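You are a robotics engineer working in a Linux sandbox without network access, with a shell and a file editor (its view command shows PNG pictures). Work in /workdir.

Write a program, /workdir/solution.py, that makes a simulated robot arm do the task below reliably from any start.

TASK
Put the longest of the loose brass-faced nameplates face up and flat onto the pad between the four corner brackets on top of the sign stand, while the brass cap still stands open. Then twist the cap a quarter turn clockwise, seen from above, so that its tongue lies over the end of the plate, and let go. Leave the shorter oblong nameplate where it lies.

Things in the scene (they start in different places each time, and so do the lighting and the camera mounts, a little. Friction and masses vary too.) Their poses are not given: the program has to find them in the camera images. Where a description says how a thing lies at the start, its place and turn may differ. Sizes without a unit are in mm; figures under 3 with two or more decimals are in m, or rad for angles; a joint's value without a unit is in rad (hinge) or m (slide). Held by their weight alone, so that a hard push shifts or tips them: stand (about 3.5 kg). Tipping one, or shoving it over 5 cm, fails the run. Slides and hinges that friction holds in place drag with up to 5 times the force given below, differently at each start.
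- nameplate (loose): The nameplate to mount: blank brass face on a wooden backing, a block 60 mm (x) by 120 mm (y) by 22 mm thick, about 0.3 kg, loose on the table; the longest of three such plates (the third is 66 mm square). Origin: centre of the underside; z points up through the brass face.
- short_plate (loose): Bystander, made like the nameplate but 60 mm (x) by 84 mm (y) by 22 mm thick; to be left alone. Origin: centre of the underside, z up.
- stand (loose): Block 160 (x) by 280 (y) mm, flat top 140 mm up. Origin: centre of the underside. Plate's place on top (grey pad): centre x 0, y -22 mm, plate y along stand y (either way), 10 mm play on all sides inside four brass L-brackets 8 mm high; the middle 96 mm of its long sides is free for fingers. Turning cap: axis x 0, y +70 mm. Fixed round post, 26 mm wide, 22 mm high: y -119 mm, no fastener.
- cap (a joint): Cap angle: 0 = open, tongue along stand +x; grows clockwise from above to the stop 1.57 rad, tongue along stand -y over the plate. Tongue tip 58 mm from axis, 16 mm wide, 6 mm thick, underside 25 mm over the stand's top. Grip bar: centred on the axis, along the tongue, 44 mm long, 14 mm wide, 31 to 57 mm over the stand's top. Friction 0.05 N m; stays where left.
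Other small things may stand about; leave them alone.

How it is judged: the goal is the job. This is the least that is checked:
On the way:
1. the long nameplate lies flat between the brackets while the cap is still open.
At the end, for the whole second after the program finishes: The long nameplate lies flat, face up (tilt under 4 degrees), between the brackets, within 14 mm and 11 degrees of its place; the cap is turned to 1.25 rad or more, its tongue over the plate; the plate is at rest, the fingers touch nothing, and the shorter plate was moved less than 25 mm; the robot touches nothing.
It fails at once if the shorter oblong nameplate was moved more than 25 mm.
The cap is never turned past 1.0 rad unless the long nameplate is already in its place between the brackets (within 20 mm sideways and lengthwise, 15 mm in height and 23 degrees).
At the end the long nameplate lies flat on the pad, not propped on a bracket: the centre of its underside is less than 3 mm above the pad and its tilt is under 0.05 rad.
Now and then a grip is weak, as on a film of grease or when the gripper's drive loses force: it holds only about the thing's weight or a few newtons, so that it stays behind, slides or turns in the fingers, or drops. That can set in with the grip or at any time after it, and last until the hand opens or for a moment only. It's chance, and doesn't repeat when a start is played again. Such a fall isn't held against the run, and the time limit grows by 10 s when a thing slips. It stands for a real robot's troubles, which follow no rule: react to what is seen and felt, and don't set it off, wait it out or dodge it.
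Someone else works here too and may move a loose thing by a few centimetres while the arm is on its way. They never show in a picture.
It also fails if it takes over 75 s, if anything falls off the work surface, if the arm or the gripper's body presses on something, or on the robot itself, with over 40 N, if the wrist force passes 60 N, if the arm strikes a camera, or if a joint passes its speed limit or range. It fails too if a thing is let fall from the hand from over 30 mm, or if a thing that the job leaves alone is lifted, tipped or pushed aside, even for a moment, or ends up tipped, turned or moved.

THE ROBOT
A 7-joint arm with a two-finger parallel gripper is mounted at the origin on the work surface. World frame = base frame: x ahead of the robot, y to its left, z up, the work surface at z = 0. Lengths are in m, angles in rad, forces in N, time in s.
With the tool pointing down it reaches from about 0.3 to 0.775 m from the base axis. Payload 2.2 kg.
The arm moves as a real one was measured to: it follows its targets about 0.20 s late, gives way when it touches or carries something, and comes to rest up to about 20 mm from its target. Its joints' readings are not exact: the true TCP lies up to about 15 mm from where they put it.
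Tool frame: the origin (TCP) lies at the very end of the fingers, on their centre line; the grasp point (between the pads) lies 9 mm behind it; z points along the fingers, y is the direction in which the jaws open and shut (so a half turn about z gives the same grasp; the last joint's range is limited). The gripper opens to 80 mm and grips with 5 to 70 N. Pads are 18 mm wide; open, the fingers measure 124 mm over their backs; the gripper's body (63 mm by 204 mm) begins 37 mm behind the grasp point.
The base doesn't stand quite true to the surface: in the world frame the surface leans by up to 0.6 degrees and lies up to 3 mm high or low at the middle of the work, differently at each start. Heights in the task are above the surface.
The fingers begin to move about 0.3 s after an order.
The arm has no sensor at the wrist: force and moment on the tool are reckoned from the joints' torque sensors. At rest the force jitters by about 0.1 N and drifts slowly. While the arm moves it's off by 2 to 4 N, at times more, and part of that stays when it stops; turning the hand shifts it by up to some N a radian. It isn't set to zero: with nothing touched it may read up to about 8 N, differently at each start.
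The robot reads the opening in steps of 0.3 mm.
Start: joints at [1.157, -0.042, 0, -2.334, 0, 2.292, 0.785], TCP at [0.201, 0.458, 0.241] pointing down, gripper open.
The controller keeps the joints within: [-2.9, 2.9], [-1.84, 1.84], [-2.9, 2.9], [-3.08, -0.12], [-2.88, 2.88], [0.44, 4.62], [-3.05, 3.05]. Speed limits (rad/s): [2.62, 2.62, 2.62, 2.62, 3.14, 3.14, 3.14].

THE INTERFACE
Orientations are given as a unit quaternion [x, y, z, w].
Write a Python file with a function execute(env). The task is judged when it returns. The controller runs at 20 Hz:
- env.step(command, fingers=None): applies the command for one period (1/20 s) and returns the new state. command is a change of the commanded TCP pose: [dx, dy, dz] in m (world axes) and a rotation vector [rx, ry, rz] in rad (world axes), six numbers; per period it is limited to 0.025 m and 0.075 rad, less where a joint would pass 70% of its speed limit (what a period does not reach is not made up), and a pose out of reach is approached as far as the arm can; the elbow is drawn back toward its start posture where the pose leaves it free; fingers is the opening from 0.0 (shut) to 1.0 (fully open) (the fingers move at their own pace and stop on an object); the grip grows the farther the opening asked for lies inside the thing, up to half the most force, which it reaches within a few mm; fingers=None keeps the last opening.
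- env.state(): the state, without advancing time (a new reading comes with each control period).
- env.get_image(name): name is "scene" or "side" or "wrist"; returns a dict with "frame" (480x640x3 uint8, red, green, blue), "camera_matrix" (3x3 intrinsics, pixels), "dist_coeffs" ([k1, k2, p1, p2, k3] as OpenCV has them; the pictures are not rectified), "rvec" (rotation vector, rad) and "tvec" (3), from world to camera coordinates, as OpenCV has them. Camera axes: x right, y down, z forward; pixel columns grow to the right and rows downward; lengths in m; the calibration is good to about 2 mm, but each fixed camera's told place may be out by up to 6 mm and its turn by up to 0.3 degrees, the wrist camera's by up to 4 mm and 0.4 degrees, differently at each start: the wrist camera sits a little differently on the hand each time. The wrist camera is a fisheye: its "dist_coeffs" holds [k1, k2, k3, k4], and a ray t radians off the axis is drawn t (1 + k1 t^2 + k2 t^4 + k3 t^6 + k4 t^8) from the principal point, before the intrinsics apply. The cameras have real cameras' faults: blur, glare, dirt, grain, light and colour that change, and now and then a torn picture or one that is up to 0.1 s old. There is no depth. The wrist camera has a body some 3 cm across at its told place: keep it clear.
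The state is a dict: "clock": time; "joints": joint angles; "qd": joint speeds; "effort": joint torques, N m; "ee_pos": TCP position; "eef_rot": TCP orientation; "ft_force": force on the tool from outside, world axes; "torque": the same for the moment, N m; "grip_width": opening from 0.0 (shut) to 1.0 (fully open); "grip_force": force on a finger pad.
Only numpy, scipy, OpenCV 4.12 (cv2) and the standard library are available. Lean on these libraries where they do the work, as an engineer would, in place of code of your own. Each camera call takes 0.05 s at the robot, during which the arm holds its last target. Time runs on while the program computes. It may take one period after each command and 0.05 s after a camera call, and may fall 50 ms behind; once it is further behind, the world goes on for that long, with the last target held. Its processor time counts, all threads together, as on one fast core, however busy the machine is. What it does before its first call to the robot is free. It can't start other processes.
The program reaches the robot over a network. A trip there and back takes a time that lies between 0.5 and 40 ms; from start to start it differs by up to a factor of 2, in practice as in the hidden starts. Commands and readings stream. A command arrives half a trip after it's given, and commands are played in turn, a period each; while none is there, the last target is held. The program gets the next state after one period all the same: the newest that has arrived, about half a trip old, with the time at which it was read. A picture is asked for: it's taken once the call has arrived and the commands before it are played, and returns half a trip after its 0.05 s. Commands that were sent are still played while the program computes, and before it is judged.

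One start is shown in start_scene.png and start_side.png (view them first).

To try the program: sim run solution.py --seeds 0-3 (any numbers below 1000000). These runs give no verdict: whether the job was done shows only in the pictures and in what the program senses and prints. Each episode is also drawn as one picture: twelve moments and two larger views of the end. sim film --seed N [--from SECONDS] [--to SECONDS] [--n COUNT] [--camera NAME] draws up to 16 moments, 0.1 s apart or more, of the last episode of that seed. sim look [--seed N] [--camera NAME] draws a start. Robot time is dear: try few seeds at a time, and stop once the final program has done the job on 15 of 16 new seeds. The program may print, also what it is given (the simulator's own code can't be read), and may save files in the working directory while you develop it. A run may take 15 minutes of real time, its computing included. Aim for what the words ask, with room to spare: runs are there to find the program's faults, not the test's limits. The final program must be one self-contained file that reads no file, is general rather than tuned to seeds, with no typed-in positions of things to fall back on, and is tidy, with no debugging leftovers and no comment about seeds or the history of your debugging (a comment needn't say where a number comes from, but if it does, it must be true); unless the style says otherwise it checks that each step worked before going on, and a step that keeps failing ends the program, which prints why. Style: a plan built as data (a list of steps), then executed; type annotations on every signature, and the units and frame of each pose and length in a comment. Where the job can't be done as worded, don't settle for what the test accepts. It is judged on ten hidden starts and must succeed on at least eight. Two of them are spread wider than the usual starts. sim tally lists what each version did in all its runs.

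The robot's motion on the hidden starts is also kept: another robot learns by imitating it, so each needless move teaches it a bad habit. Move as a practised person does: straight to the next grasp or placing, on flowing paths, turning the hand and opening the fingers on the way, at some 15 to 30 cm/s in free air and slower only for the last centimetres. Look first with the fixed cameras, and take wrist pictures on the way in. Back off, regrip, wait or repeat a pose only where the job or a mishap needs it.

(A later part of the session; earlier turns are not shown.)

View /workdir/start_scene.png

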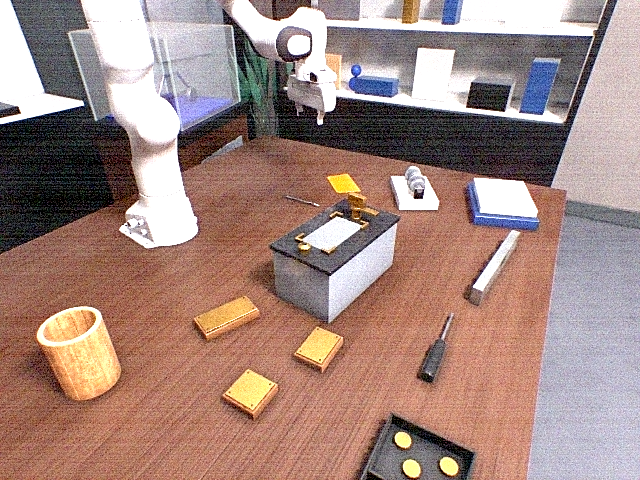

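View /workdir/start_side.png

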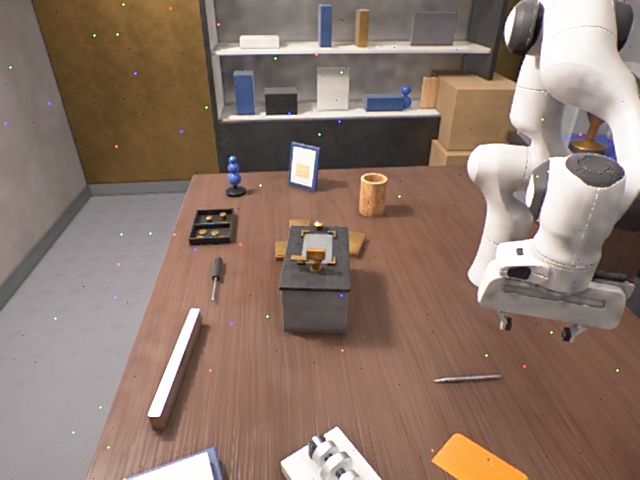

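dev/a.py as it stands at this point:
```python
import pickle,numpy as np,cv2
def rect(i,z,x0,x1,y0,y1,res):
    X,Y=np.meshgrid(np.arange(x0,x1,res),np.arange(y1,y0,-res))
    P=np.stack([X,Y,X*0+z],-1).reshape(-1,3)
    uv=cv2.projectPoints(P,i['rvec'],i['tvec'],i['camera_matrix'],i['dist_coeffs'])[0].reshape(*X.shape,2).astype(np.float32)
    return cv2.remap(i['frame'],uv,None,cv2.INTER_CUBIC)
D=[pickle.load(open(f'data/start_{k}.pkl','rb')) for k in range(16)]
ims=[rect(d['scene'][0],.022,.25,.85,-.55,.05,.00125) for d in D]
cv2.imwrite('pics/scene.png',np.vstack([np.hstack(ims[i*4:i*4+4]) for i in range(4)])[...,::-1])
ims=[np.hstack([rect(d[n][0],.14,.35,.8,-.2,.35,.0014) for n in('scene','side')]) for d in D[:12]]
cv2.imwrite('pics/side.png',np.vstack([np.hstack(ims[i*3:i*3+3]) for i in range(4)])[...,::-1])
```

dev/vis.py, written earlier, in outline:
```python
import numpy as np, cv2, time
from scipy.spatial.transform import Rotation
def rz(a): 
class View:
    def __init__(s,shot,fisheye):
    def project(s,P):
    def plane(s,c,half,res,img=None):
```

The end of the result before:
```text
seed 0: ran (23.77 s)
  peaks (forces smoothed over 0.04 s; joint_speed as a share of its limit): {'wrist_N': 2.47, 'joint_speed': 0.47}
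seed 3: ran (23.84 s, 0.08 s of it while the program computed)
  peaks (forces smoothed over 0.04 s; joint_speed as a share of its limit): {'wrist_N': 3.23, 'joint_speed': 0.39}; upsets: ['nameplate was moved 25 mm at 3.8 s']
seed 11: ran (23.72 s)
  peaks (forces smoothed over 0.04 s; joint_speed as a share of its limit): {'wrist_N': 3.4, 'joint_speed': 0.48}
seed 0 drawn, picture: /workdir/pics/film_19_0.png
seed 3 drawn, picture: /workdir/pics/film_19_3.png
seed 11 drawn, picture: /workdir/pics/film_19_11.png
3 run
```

```bash
cd /workdir; cat > dev/a.py <<'E'
import pickle,numpy as np,cv2
from scipy.spatial.transform import Rotation as R
np.set_printoptions(precision=1,suppress=True,linewidth=200)
for k in (0,3,11):
    log,ims=pickle.load(open(f'data/fly_{k}.pkl','rb'))
    sel=[ims[i][0]['frame'] for i in np.linspace(2,len(ims)-1,12).astype(int)]
    cv2.imwrite(f'pics/w{k}.png',np.vstack([np.hstack(sel[i*3:i*3+3]) for i in range(4)])[...,::-1])
    if k==3:
      for c,s in log[::4]:
        M=R.from_quat(s['eef_rot']).as_matrix()
        print(f"{s['clock']:.2f}",c[:3]*1e3,(s['ee_pos']-c[:3])*1e3,np.degrees([np.arctan2(M[1,0],M[0,0])-c[3],M[0,2],M[1,2]]),s['ft_force'],round(s['grip_width']*80,1))
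    print(k)
    for im,s0,s in ims[::3]:
        Rt=R.from_quat(s['eef_rot']).as_matrix();Rc=cv2.Rodrigues(im['rvec'])[0];C=-Rc.T@im['tvec']
        print(round(s0['clock'],3),round(s['clock'],3),Rt.T@(C-s['ee_pos'])*1e3,np.degrees(R.from_matrix(Rt.T@Rc.T).as_rotvec()),(s['ee_pos']-s0['ee_pos'])*1e3)
E
python3 dev/a.py
```

View /workdir/pics/w0.png

View /workdir/pics/w3.png

```text
0
0.475 0.575 [ 67.4 -29.8 -91.3] [-14.6 -14.1  88.2] [15.9 -8.1  1.5]
1.858 1.95 [ 65.1 -22.7 -91.5] [-14.4 -14.3  88.8] [ 9.4 -5.   2.3]
3.35 3.442 [ 80.4 -22.7 -95.5] [-14.3 -14.7  91.4] [  7.4 -25.4  -5.4]
4.833 4.933 [ 67.4 -18.2 -99.1] [-14.5 -14.3  89.2] [  1.4   0.6 -10.2]
6.317 6.408 [ 67.4 -17.1 -92.5] [-14.5 -14.4  89.2] [ 0.1  0.3 -0.1]
7.808 7.9 [ 67.4 -17.  -92.5] [-14.4 -14.3  89.2] [ 0. -0. -0.]
9.083 9.183 [ 67.8 -18.2 -84.9] [-14.3 -14.4  89.2] [ 2.7 -0.5 11.7]
10.575 10.667 [ 59.6 -17.5 -93.1] [-14.8 -14.1  88.5] [-3.4 12.5 -1.5]
12.058 12.158 [ 61.3 -12.8 -92.8] [-14.5 -14.2  88.7] [-5.5 12.6 -0.2]
13.342 13.442 [ 68.1 -16.4 -99.2] [-14.4 -14.4  89.2] [ -1.6  -0.7 -10.7]
14.833 14.925 [ 67.  -17.4 -87.9] [-14.4 -14.5  89.2] [1.5 0.5 7.3]
16.117 16.217 [ 62.  -19.5 -92.5] [-14.8 -13.6  84.7] [2.  7.5 0. ]
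17.6 17.692 [ 67.3 -17.1 -92.4] [-14.4 -14.3  89.2] [ 0.1 -0.   0.1]
18.892 18.983 [ 67.3 -17.  -93. ] [-14.4 -14.3  89.2] [ 0.2  0.1 -1.2]
20.367 20.467 [ 66.1 -21.5 -92.4] [-14.8 -13.7  85.4] [-0.   0.1  0.1]
21.858 21.95 [ 67.8 -17.7 -92.4] [-14.5 -14.3  89.1] [-0.5  1.1 -0. ]
0.12 [202.1 456.9 241.3] [-2.1 -1.5 -4.4] [ 0.3 -0.2 -0.5] [1.8 0.6 1.3] 80.1
0.33 [225.  432.6 247.6] [-24.2  22.4 -10.8] [ 7.7 -0.2 -0.5] [1.4 0.4 1.7] 80.1
0.62 [271.  383.9 260.2] [-28.7  40.1 -20.8] [10.9 -0.6 -0.6] [ 2.3 -0.3 -0.5] 80.1
0.82 [330.8 320.6 276.7] [-55.2  70.2 -27.5] [21.1 -0.8 -0.3] [ 0.3  0.6 -0.9] 80.1
1.12 [395.2 252.4 294.3] [-37.5  48.9 -22.9] [19.3 -0.6 -0.1] [ 4.8 -0.9 -0.2] 80.1
1.32 [455.  189.1 310.8] [-59.5  61.  -27.6] [27.7 -0.6  0.5] [ 0.5 -0.  -0.2] 80.1
1.61 [501.  140.4 323.4] [-37.8  27.1 -13.6] [20.3  0.3  0.9] [ 1.7 -2.5  0.4] 80.1
1.81 [523.9 116.1 329.7] [-32.1  17.4 -11.9] [18.6  0.5  0.3] [ 2.1 -2.5 -1. ] 80.1
2.10 [524.2 106.7 328.7] [-6.5  4.  -6.4] [11.7  0.4 -0.4] [ 1.2 -1.8 -0.8] 80.1
2.30 [521.   72.8 323.5] [-0.3 31.9 -2.9] [13.8  0.2 -0.6] [ 0.6 -0.   0.5] 80.1
2.60 [515.9  18.7 315.2] [ 7.3 43.6 -0.3] [14.6 -0.6 -0.7] [ 2.5 -0.2  0.4] 80.1
2.80 [509.5 -49.5 304.7] [10.7 75.4  3. ] [17.7 -1.5 -0.7] [ 1.1 -0.7  0.6] 80.1
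3.10 [ 502.3 -125.5  293. ] [ 7.4 56.8  1.7] [15.4 -1.9 -0. ] [ 1.5 -3.3  0.8] 80.1
3.30 [ 495.  -203.1  281.1] [ 6.7 87.   9. ] [18.4 -1.5  0.1] [ 1.8 -0.2  0.2] 80.1
3.59 [ 488.2 -275.9  269.9] [-8.  59.1  5.3] [15.4 -1.2 -0. ] [ 0.9 -2.5 -0.1] 80.1
3.79 [ 482.3 -337.9  260.3] [-6.4 77.2  8.1] [16.1 -0.9  0.3] [ 1.2  0.2 -0. ] 80.1
4.08 [ 478.1 -382.7  253.4] [-11.   41.5   2.2] [12.6 -0.8  0.2] [-1.  -1.5  1.2] 80.1
4.28 [ 476.1 -404.   250.1] [-8.8 32.2 -0.5] [11.5 -0.6 -0.2] [ 0.  -1.1  0.8] 80.1
4.58 [ 476.  -405.   242.1] [-9.1  2.7  0.9] [ 9.  -0.6 -0.7] [ 0.3 -1.5 -0. ] 80.1
4.78 [ 476.  -405.   213.4] [-6.7  4.1 24.3] [ 9.3 -0.8 -0.3] [ 0.1 -0.8  0.3] 80.1
5.08 [ 476.  -405.   175.3] [-5.1  4.  29.7] [ 9.3 -1.6  0.1] [ 2.9 -1.6  0.4] 80.1
5.28 [ 476.  -405.   140.3] [-3.9  3.7 38. ] [ 9.1 -1.6  0.1] [ 0.2 -0.9  0.7] 80.1
5.58 [ 476.  -405.   120.9] [-5.2  4.1  9.2] [ 8.8 -2.   0.1] [ 1.4 -0.7  0. ] 80.1
5.78 [ 476. -405.  120.] [-4.4  4.  -2. ] [ 8.8 -1.8  0.2] [ 2.  -1.6  0.4] 80.1
6.07 [ 476. -405.  120.] [-3.7  4.  -5.3] [ 8.7 -1.3  0.6] [ 0.8 -0.5  0.2] 80.1
6.27 [ 476. -405.  120.] [-3.1  4.5 -6.1] [ 8.6 -1.1  0.8] [ 1.2 -0.7  1. ] 80.1
6.56 [ 476.  -405.   114.5] [-3.   4.5 -1.7] [ 8.8 -0.9  1. ] [ 1.  -0.7  1.7] 80.1
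6.76 [ 476.  -405.    95.6] [-2.5  4.5 15.8] [ 9.  -0.7  1. ] [ 1.3 -0.7  2.2] 80.1
7.05 [ 476.  -405.    73.9] [-3.3  4.8 16.6] [ 9.1 -0.7  1.1] [ 1.1 -1.9  0.4] 80.1
7.25 [ 476.  -405.    60.7] [-3.9  5.5 13.5] [ 9.2 -0.8  1. ] [ 1.3 -2.2  1. ] 80.1
7.55 [ 476. -405.   60.] [-5.9  6.4 -4.6] [ 9.4 -0.9  1.1] [ 1.4 -1.6 -0.5] 80.1
7.75 [ 476. -405.   60.] [-5.6  6.3 -5.2] [ 9.4 -0.9  1. ] [ 1.9 -1.6  0.7] 80.1
8.05 [ 476. -405.   60.] [-5.6  6.2 -5.6] [ 9.4 -0.9  1. ] [ 1.8 -1.6  0.7] 80.1
8.25 [ 476. -405.   60.] [-5.5  6.1 -5.7] [ 9.4 -0.9  1. ] [ 1.7 -1.6  0.3] 80.1
8.54 [ 476. -405.   60.] [-5.5  6.  -5.9] [ 9.4 -0.9  1. ] [ 1.3 -1.9  0.2] 80.1
8.83 [ 476. -405.   69.] [ -5.4   6.  -15. ] [ 9.4 -0.9  1. ] [ 1.2 -1.2  0.2] 80.1
9.03 [ 476.  -405.   103.2] [ -3.5   4.1 -46. ] [ 9.4 -0.7  0.7] [ 0.8 -0.6 -1.3] 79.8
9.32 [ 476.  -405.   151.9] [  2.2  -0.1 -55.8] [9.5 0.1 0.1] [ 0.4 -1.2 -0.3] 60.6
9.53 [ 476.  -405.   203.6] [  2.6  -0.3 -71.8] [9.5 0.  0.2] [ 0.5 -0.6 -0.8] 60.1
9.82 [ 476.  -405.   246.5] [  3.1   0.1 -42.6] [9.5 0.5 0.2] [ 1.2 -1.9  0.7] 60.1
10.03 [ 476.  -405.   268.9] [  1.2   1.6 -37.8] [9.5 0.3 0.4] [ 1.4 -0.4 -1. ] 60.1
10.32 [ 477.2 -392.7  270. ] [ -0.2 -10.5  -9.3] [9.4 0.5 0.4] [ 0.3 -1.2 -0.1] 60.1
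10.53 [ 482.  -343.9  270. ] [ -1.9 -52.4  -9.8] [8.8 0.3 0.6] [ 0.9 -2.2  0.1] 60.1
10.82 [ 489.4 -268.9  270. ] [  2.5 -67.4 -11.5] [ 8.8 -0.8  1.7] [ 0.9 -1.   0.4] 60.1
11.02 [ 498.2 -179.3  270. ] [   0.3 -102.1   -9.8] [ 8.2 -1.1  2. ] [ 1.2 -3.4 -0.1] 60.1
11.31 [507.3 -86.8 270. ] [  4.4 -69.3  -8.2] [ 9.1 -1.5  1.7] [ 2.1 -0.2 -0.1] 60.1
11.51 [515.6  -3.  270. ] [ -3.4 -92.   -7.4] [ 8.6 -1.7  1.2] [ 1.7 -3.4  0.4] 60.1
11.80 [521.8  60.3 270. ] [ -4.3 -42.4  -7.3] [ 9.5 -1.7  0.7] [ 1.5  0.5 -0.5] 60.1
12.00 [524.9  91.6 270. ] [ -9.1 -36.5  -7. ] [ 9.2 -1.5  0.6] [ 0.3 -1.5 -0.7] 60.1
12.30 [525.  93. 270.] [-10.9   1.2  -4.8] [ 9.6 -1.2  0.5] [ 1.  -1.1 -0.1] 60.1
12.50 [525.  93. 270.] [-9.9 -0.3 -5.3] [ 9.3 -1.2  0.5] [ 0.5 -1.2 -0.4] 60.1
12.80 [525.  93. 270.] [-9.2 -1.6 -5.8] [ 9.2 -1.3  0.5] [ 0.5 -0.8 -0.3] 60.1
13.09 [525.   93.  260.6] [-9.3 -1.2  3.6] [ 9.2 -1.3  0.5] [ 0.6 -0.5 -0.5] 60.1
13.29 [525.   93.  232.6] [-7.5 -1.  27.5] [ 9.3 -1.2  0.5] [ 0.1 -0.4 -0.3] 60.1
13.58 [525.   93.  211.2] [-5.5 -0.9 14.4] [ 9.4 -1.5  0.6] [ 1.2 -1.8 -1.9] 60.1
13.78 [525.  93. 210.] [-4.7 -0.9 -0.5] [ 9.4 -1.6  0.6] [-0.  -1.7  1.1] 60.1
14.07 [525.  93. 210.] [-4.2 -0.5 -5. ] [ 9.4 -1.6  0.6] [ 0.8 -0.3  0.6] 60.1
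14.28 [525.  93. 210.] [-4.1 -0.5 -5.1] [ 9.4 -1.6  0.6] [ 0.8 -0.4  0.3] 60.1
14.57 [525.   93.  217.8] [ -4.1  -0.7 -13. ] [ 9.4 -1.6  0.5] [ 0.5 -0.5  0.2] 60.1
14.78 [525.   93.  241.2] [ -3.4  -0.7 -34.9] [ 9.4 -1.4  0.4] [ 0.1 -1.3 -1.1] 60.1
15.07 [525.  93. 259.] [  0.5  -0.8 -26.9] [ 9.4 -0.3  0.2] [ 1.  -2.8 -0. ] 60.1
15.37 [525.   95.3 260. ] [ -0.4  -3.6 -11.4] [ 7.2 -0.1 -0. ] [ 1.5 -1.7  0.6] 60.1
15.57 [525.  104.3 260. ] [ -1.1 -10.1 -10.6] [-0.3 -0.1 -0.1] [ 1.5 -2.7 -0.5] 59.9
15.86 [525.  118.1 260. ] [ -3.  -12.  -10.2] [-4.1 -0.1 -0.1] [ 0.8 -1.5 -0.6] 40.7
16.06 [525.  134.7 260. ] [ -4.  -19.8  -9. ] [-9.9  0.  -0. ] [ 1.4 -2.1 -0.8] 39.9
16.35 [525.  151.8 260. ] [ -5.9 -16.7  -6.5] [-7.5  0.2  0. ] [ 1.2 -2.1  0.4] 39.9
16.55 [525.  167.3 260. ] [ -6.2 -20.6  -6.5] [-9.6  0.1  0.1] [ 1.6 -1.9 -1. ] 39.9
16.85 [525. 179. 260.] [ -6.4 -11.5  -6.8] [-2.7  0.1  0.3] [ 1.4 -1.  -1.3] 39.9
17.05 [525.  184.7 260. ] [ -6.  -10.2  -6.8] [0.3 0.  0.4] [ 1.9 -0.6 -0.4] 39.9
17.35 [525. 185. 260.] [-5.8 -2.2 -6.9] [ 7.2 -0.   0.4] [ 1.6 -0.1  0.9] 39.9
17.55 [525. 185. 260.] [-5.8 -1.5 -7. ] [ 7.8 -0.   0.4] [ 1.6 -0.5  0. ] 39.9
17.84 [525. 185. 260.] [-5.8 -1.1 -7. ] [ 8.  -0.   0.4] [ 2.2 -0.2  0.4] 39.9
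18.13 [525.  185.  254.5] [-5.8 -1.3 -1.5] [ 8.  -0.   0.3] [ 2.2 -0.7  0.5] 39.9
18.33 [525.  185.  238.2] [-6.1 -1.4 12.1] [ 8.  -0.3  0.3] [ 3.3 -1.   1.4] 39.9
18.62 [525.  185.  225.7] [-6.  -1.1  7.1] [ 8.  -1.4  0.1] [2.7 0.4 0.1] 39.9
18.82 [525. 185. 225.] [-4.7 -0.7 -1.6] [ 7.9 -1.5  0.1] [ 2.8 -0.1 -0. ] 39.9
19.12 [525. 185. 225.] [-4.3 -0.5 -4.4] [ 8.  -1.5  0.1] [ 1.8 -0.6  0.5] 39.9
19.32 [525. 185. 225.] [-4.3 -0.5 -4.4] [ 8.  -1.5  0. ] [ 1.8 -1.   0.8] 39.9
19.62 [525. 185. 225.] [-4.2 -0.6 -4.5] [ 9.7 -1.5 -0. ] [ 1.8 -1.3  0.5] 39.9
19.82 [525. 185. 225.] [-3.8 -1.8 -4.5] [16.2 -1.5 -0.1] [2.2 0.3 0.4] 39.9
20.12 [525. 185. 225.] [-3.4 -2.8 -4.6] [19.7 -1.4 -0.2] [ 1.4 -1.5 -0.7] 14.5
20.32 [525. 185. 225.] [-3.4 -3.  -4.7] [24.9 -1.4 -0.3] [ 0.9 -0.3  0.3] 0.5
20.61 [525. 185. 225.] [-3.4 -2.9 -4.8] [23.5 -1.3 -0.5] [ 2.4 -1.3  1.3] 0.5
20.81 [525. 185. 225.] [-3.2 -3.5 -4.8] [26.5 -1.3 -0.6] [ 1.4 -0.9  0.1] 0.5
21.10 [525. 185. 225.] [-3.2 -3.4 -4.8] [21.8 -1.3 -0.7] [ 0.7 -1.3  0.1] 0.5
21.30 [525. 185. 225.] [-3.1 -3.9 -4.8] [21.2 -1.2 -0.8] [ 2.2 -1.3  1.6] 0.5
21.60 [525. 185. 225.] [-3.1 -3.7 -4.8] [14.3 -1.2 -0.9] [ 0.4 -1.3  0.2] 0.5
21.80 [525. 185. 225.] [-3.  -3.9 -4.8] [11.1 -1.2 -0.9] [ 1.7 -0.8  1.1] 0.5
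22.10 [525. 185. 225.] [-3.  -3.9 -4.8] [10.  -1.2 -0.9] [ 1.2 -0.7  0.6] 0.5
22.30 [525. 185. 225.] [-3.  -3.9 -4.8] [ 9.9 -1.2 -0.9] [ 1.5 -0.8  0.7] 0.5
3
0.475 0.575 [ 67.6 -35.6 -91.3] [-14.7 -13.7  86. ] [ 18.2 -13.8   1.5]
1.858 1.95 [ 54.8 -23.4 -90.6] [-14.6 -14.1  86.2] [10.  -8.9  2.2]
3.35 3.442 [ 51.6 -32.6 -95.4] [-14.7 -14.   87. ] [ -7.4 -35.4  -4.9]
4.825 4.925 [ 67.  -16.1 -98.9] [-14.3 -14.3  89.2] [ 1.   0.1 -9.8]
6.317 6.408 [ 67.3 -17.  -92.7] [-14.4 -14.3  89.3] [ 0.1  0.1 -0.4]
7.8 7.9 [ 67.4 -17.  -92.6] [-14.4 -14.3  89.2] [ 0.   0.  -0.1]
9.083 9.175 [ 66.8 -16.3 -85.8] [-14.6 -14.3  89.2] [ 1.9 -1.5 10.5]
10.575 10.667 [ 77.3 -13.8 -93.8] [-14.1 -14.3  89.3] [ 3.7 17.3 -1.5]
12.05 12.15 [ 91.5 -14.4 -91.2] [-14.6 -14.3  89.5] [-0.8 17.4  1.1]
13.342 13.433 [ 67.2 -16.5 -98.9] [-14.4 -14.3  89.2] [  1.1   0.  -10.7]
14.825 14.925 [ 67.4 -16.5 -87. ] [-14.6 -14.3  89.2] [ 1.7 -0.   8.2]
16.108 16.2 [ 71.5 -10.3 -91.9] [-14.1 -14.9  93. ] [-0.7  6.8  1. ]
17.6 17.692 [ 67.4 -17.  -92.5] [-14.4 -14.3  89.2] [-0.   0.1  0. ]
18.875 18.975 [ 67.2 -17.  -93. ] [-14.4 -14.3  89.2] [ 0.2  0.1 -1.3]
20.367 20.458 [ 66.3 -20.9 -92.5] [-14.7 -13.8  86. ] [ 0.  -0.1 -0. ]
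21.85 21.95 [ 67.2 -17.6 -92.5] [-14.5 -14.2  88.8] [ 0. -0. -0.]
11
0.475 0.567 [ 70.  -32.8 -91.5] [-14.5 -14.1  88.4] [ 19.7 -15.    1.3]
1.858 1.95 [ 65.6 -26.1 -91.6] [-14.4 -14.2  88.8] [ 12.7 -10.3   2.2]
3.333 3.425 [ 85.2 -20.1 -96.1] [-14.4 -14.6  90.7] [ -6.3 -31.4  -6.5]
4.817 4.908 [ 67.4 -17.9 -97.8] [-14.6 -14.3  89.3] [ 1.1  0.6 -9.1]
6.3 6.392 [ 67.4 -17.  -92.6] [-14.4 -14.3  89.3] [-0.  -0.  -0.3]
7.783 7.875 [ 67.4 -17.1 -92.5] [-14.4 -14.3  89.2] [ 0.1  0.  -0.1]
9.058 9.158 [ 68.7 -19.4 -79.4] [-13.8 -14.4  89.2] [ 2.3 -1.7 11.7]
10.542 10.642 [ 56.  -18.9 -93.2] [-14.9 -14.2  88.9] [ 3.7 17.7 -1.6]
12.025 12.125 [ 58.9 -14.3 -92.6] [-14.4 -14.3  89. ] [-0.7 16.   0.1]
13.308 13.408 [ 67.4 -17.2 -99.9] [-14.5 -14.3  89.2] [  0.1   0.2 -11.7]
14.8 14.892 [ 67.2 -17.5 -88. ] [-14.3 -14.4  89.2] [ 1.6 -0.1  7.4]
16.083 16.175 [ 62.8 -19.1 -92.3] [-14.8 -13.7  85.4] [1.8 7.  0.3]
17.567 17.658 [ 67.3 -17.1 -92.4] [-14.4 -14.3  89.2] [ 0.  -0.1  0.1]
18.85 18.942 [ 67.3 -17.  -93. ] [-14.4 -14.3  89.2] [ 0.2  0.  -1.2]
20.333 20.425 [ 66.3 -20.9 -92.4] [-14.7 -13.8  85.9] [0.  0.  0.1]
21.817 21.908 [ 67.3 -17.3 -92.5] [-14.5 -14.3  89. ] [ 0. -0. -0.]
```

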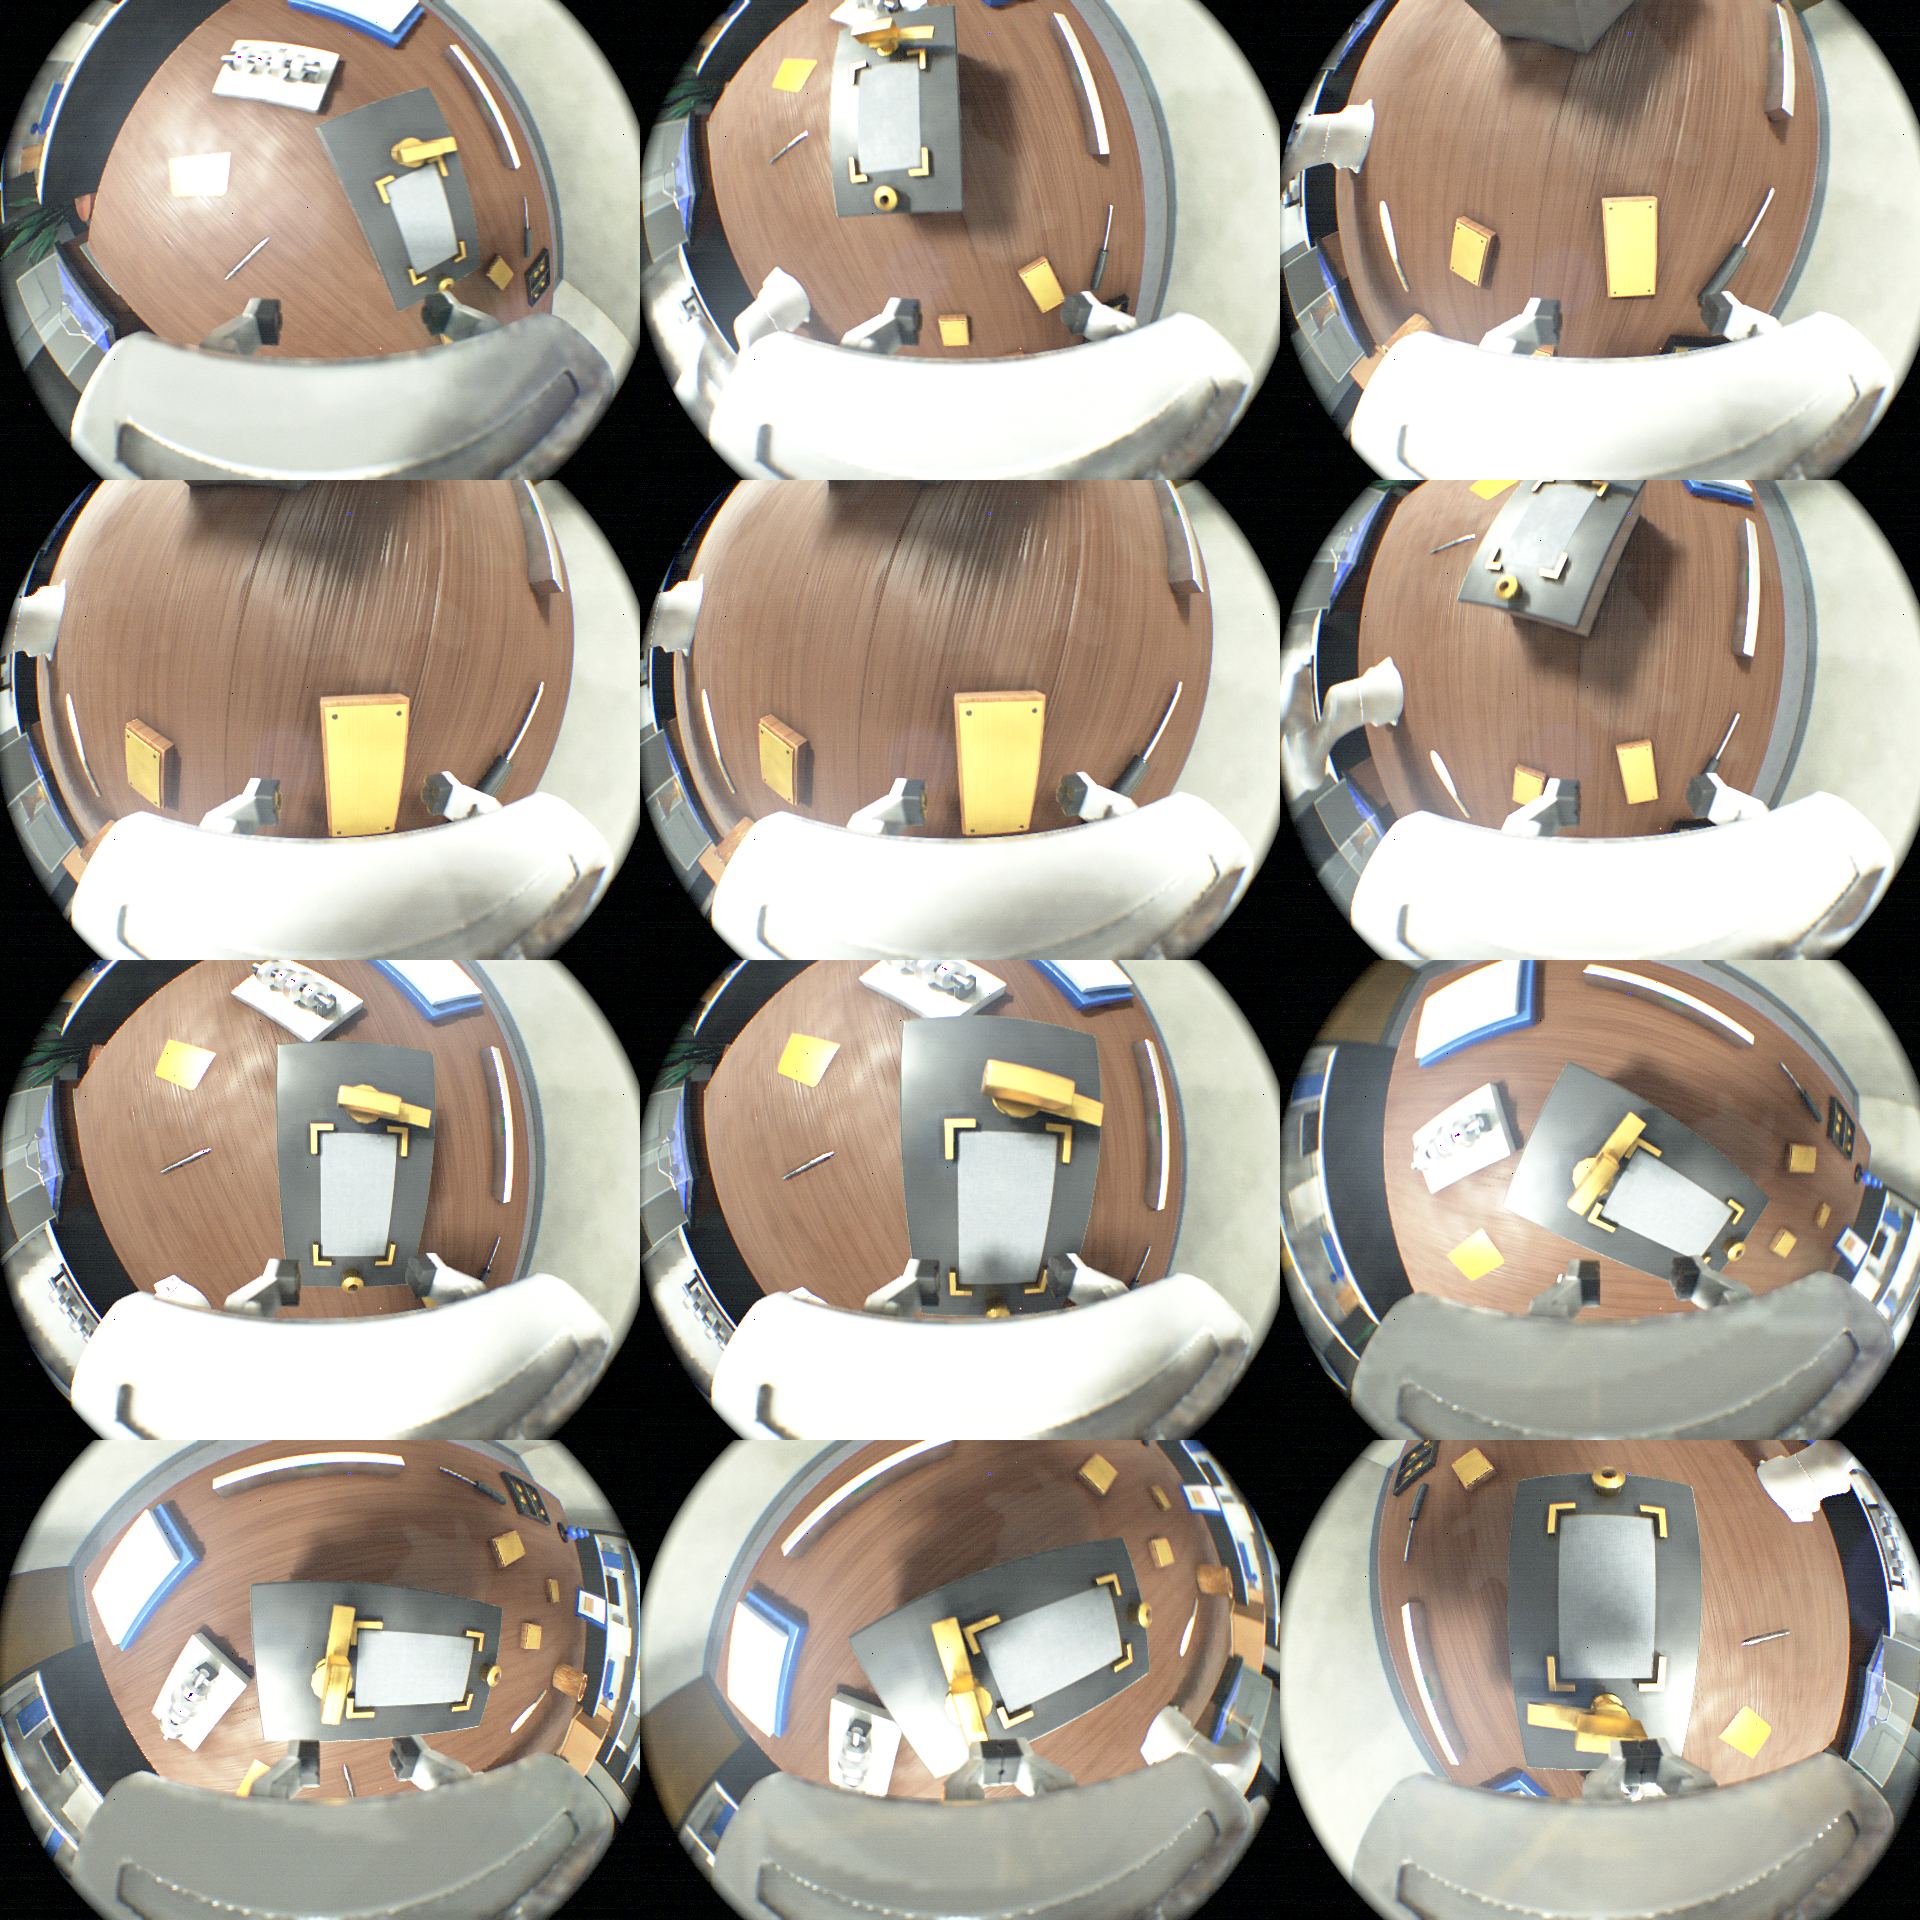

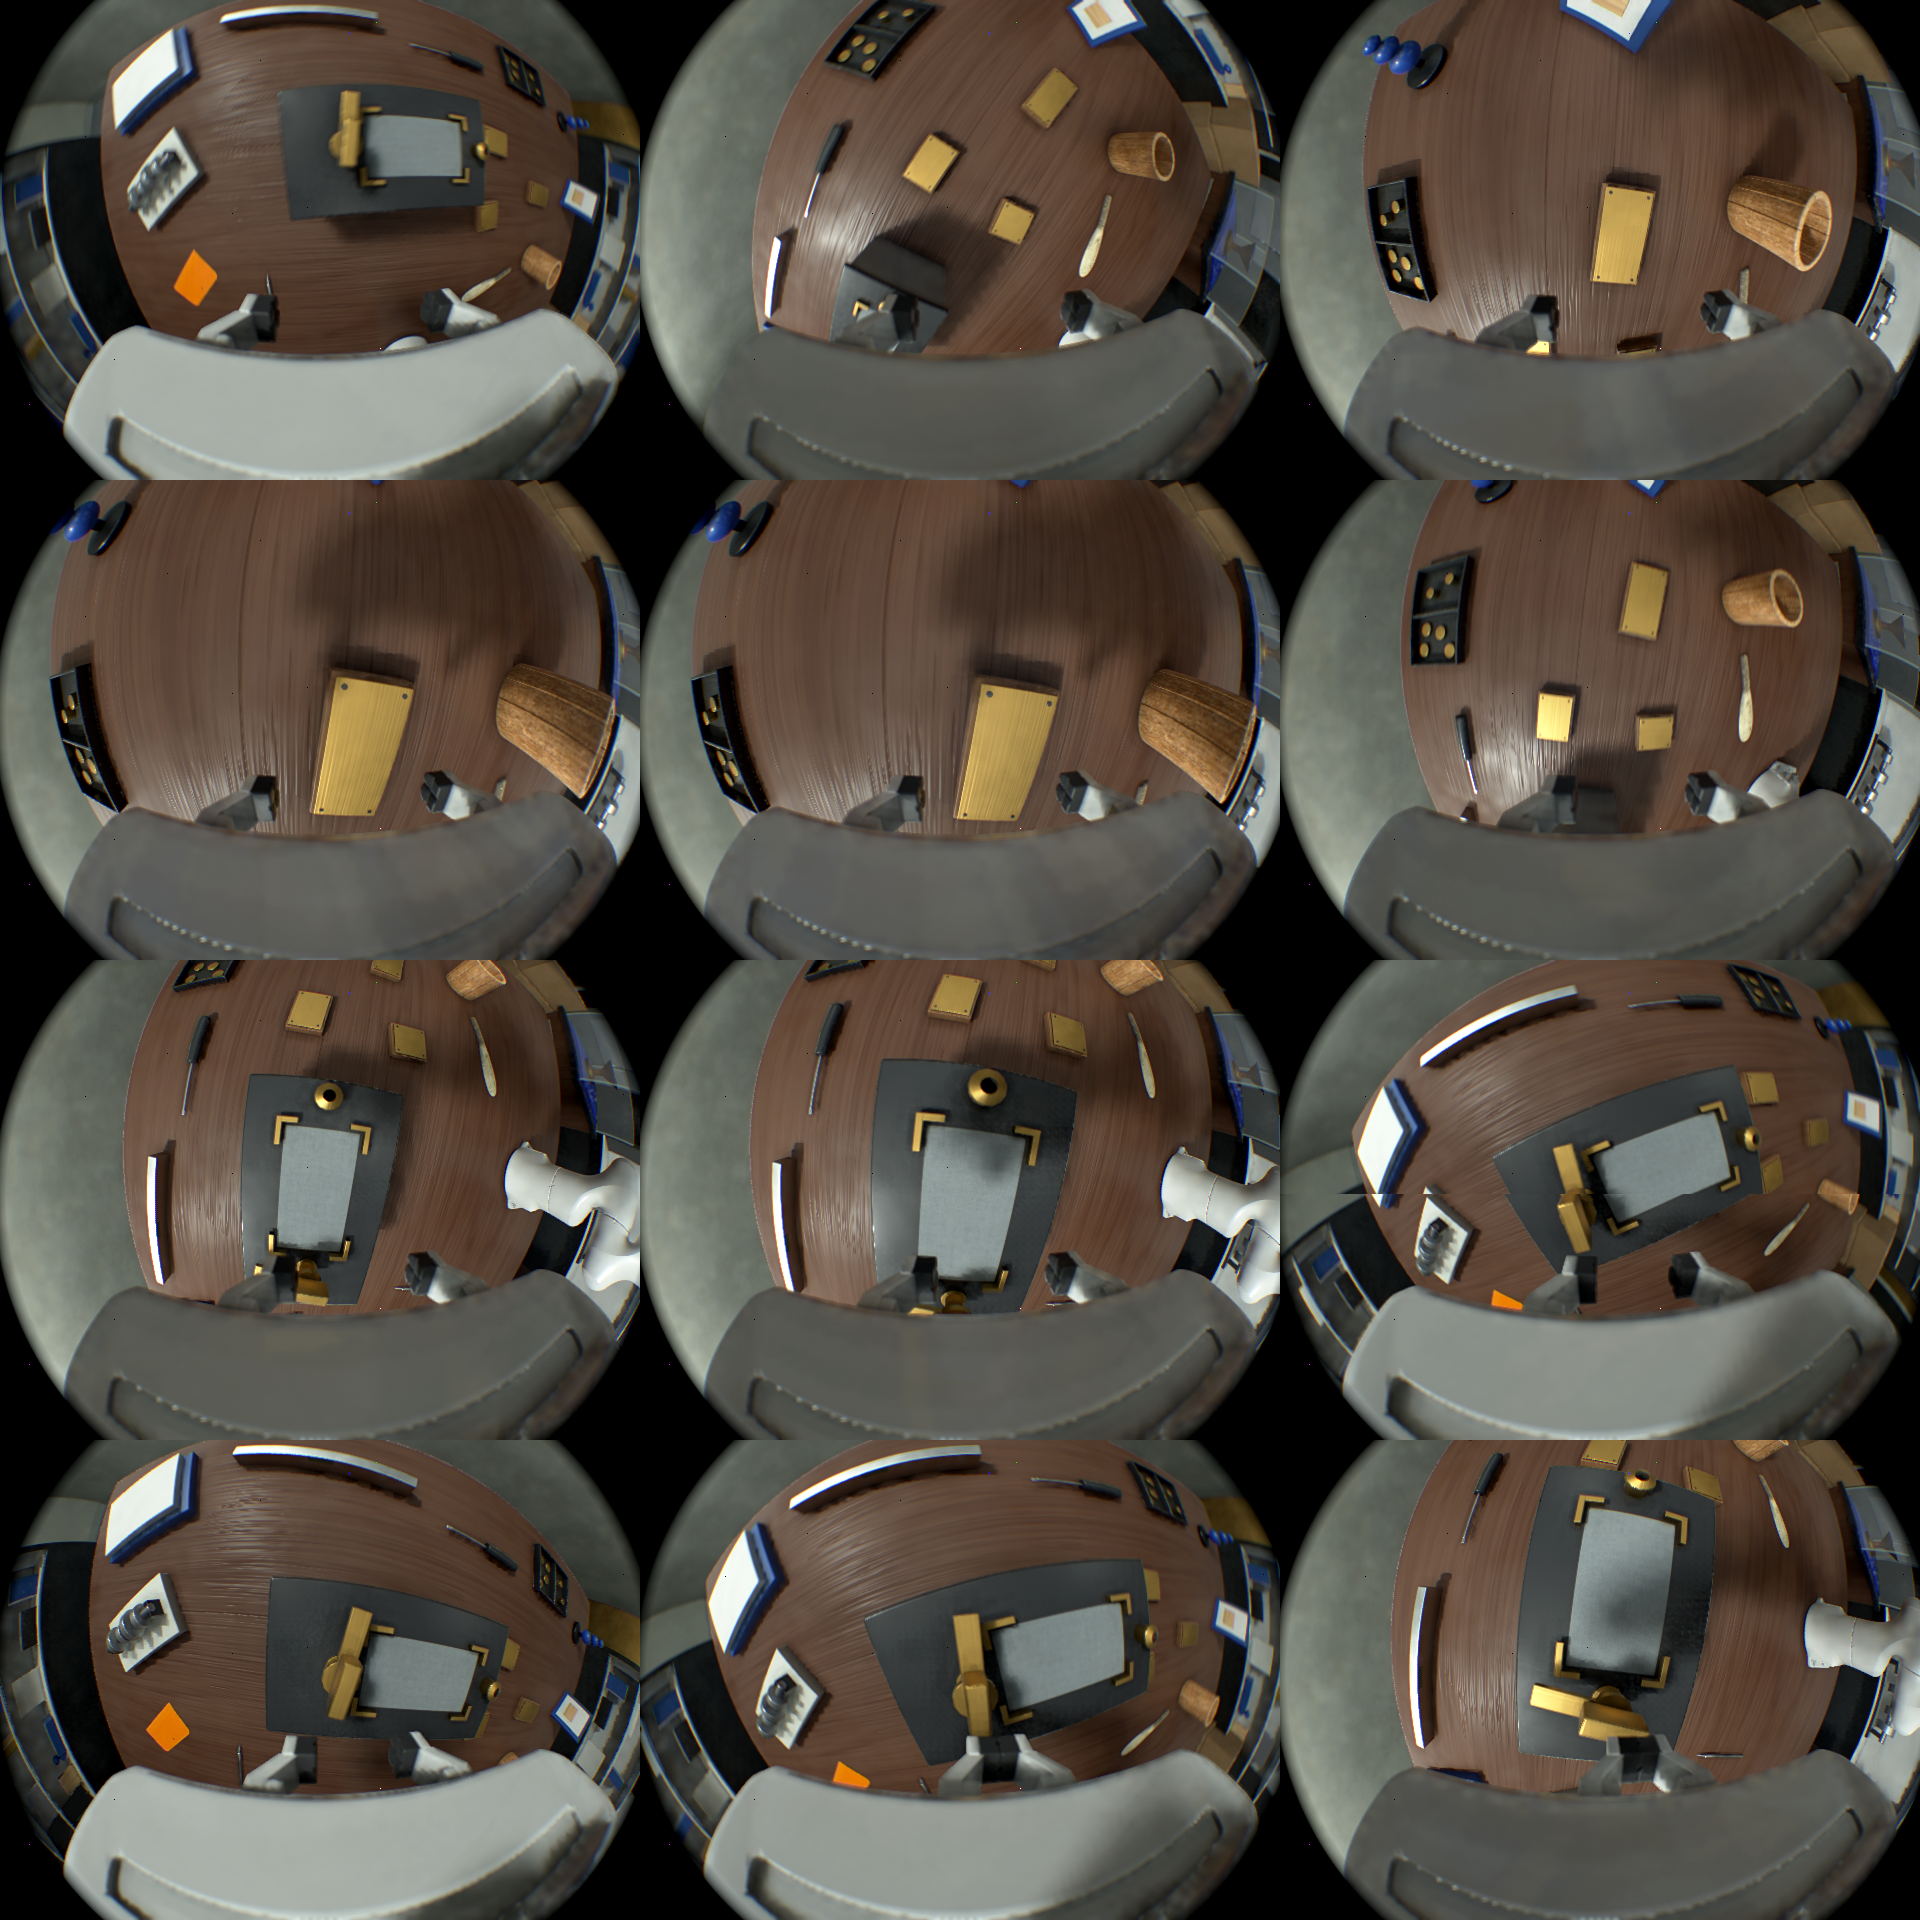

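```bash
cd /workdir; cat > dev/a.py <<'E'
import pickle,numpy as np,cv2,sys
sys.path.insert(0,'dev')
from vis import *
from scipy.spatial.transform import Rotation as R
from scipy.optimize import least_squares
np.set_printoptions(precision=1,suppress=True,linewidth=200)
import matplotlib
E
python3 dev/a.py 2>&1 | tail -1; cat > dev/a.py <<'E'
import pickle,numpy as np,cv2,sys
sys.path.insert(0,'dev')
from vis import *
from scipy.spatial.transform import Rotation as R
from scipy.optimize import least_squares
np.set_printoptions(precision=3,suppress=True,linewidth=200)
rows=[]
for k in (0,3,11):
    log,ims=pickle.load(open(f'data/fly_{k}.pkl','rb'))
    for c,s in log[60::45]+log[-1:]:
        M=R.from_quat(s['eef_rot']).as_matrix();y=np.arctan2(M[1,0],M[0,0]);p=s['ee_pos']
        print(np.degrees(s['joints']).round(),round(np.degrees(.785+np.arctan2(p[1],p[0])-y)))
    t=np.array([s['clock'] for c,s in log]);C=np.array([c[:3] for c,s in log]);X=np.array([s['ee_pos'] for c,s in log])
    tt=np.arange(0,t[-1],.005)
    def sim(p):
        u=np.stack([np.interp(tt-p[0],t,C[:,i]) for i in range(3)],1)
        from scipy.signal import lfilter
        for tau in p[1:3]:
            a=np.exp(-.005/abs(tau));u=lfilter([1-a],[1,-a],u-u[0],axis=0)+u[0]
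        return np.stack([np.interp(t,tt,u[:,i]) for i in range(3)],1)
    r=least_squares(lambda p:np.diff(sim(p)-X,axis=0).ravel()*1e3,[.02,.1,.05]);print(r.x,np.std(r.fun),np.std(sim(r.x)-X,0))
    def rect(i,z,half):
        v=View(ims[i][0],True);s=ims[i][2];c=s['ee_pos'].copy();c[2]=z
        return cv2.resize(v.plane(c,half,half/320,v.frame)[0][::-1],(640,640))
    rows.append(np.hstack([rect(17,.022,.08),rect(32,.14,.16),rect(42,.197,.08)]))
cv2.imwrite('pics/t.png',np.vstack(rows)[...,::-1])
E
python3 dev/a.py
```

View /workdir/pics/t.png

```text
ModuleNotFoundError: No module named 'matplotlib'
[  15.   13.  -18. -110.    4.  121.  -45.] -42
[  -5.   34.   -7. -102.    5.  134.  -70.] -67
[  -8.   34.   -3. -101.    3.  136.  -70.] -68
[  15.    6.    9. -120.    0.  124.   -4.] -4
[  19.    7.    5. -123.   -0.  130.   -3.] -3
[  30.   15.   -0. -109.   -0.  124.   93.] 92
[  34.   18.   -4. -109.    1.  126.  132.] 132
[  59.   21.  -31. -109.   12.  126.  174.] 182
[0.145 0.057 0.057] 0.5809160928744026 [0.004 0.004 0.002]
[  -0.    3.  -29. -123.    2.  125.   88.] 89
[ -28.   29.  -12. -110.    9.  137.   86.] 92
[ -35.   29.   -5. -110.    4.  139.   88.] 91
[  -7.   -0.   17. -127.    1.  126.  135.] 136
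[   1.    4.    8. -127.   -0.  131.  136.] 135
[  11.    5.    9. -123.   -0.  128.   57.] 57
[  17.    8.    2. -123.   -0.  130.   95.] 95
[  20.    8.   -1. -123.   -0.  130.  145.] 144
[0.142 0.055 0.055] 0.7501378411973105 [0.005 0.004 0.002]
[  -3.   13.  -26. -111.    6.  122.  -58.] -55
[ -30.   36.   -9. -100.    8.  134.  -82.] -77
[-34.  36.  -4. -99.   4. 135. -80.] -78
[  -7.    8.   12. -118.   -1.  124.  -23.] -23
[  -1.   11.    6. -119.   -1.  130.  -22.] -23
[  12.   14.    0. -110.   -1.  125.   75.] 74
[  16.   18.   -4. -110.    1.  127.  114.] 114
[  19.   18.   -7. -110.    2.  127.  163.] 164
[0.139 0.058 0.058] 0.7729602107253783 [0.008 0.006 0.002]
```

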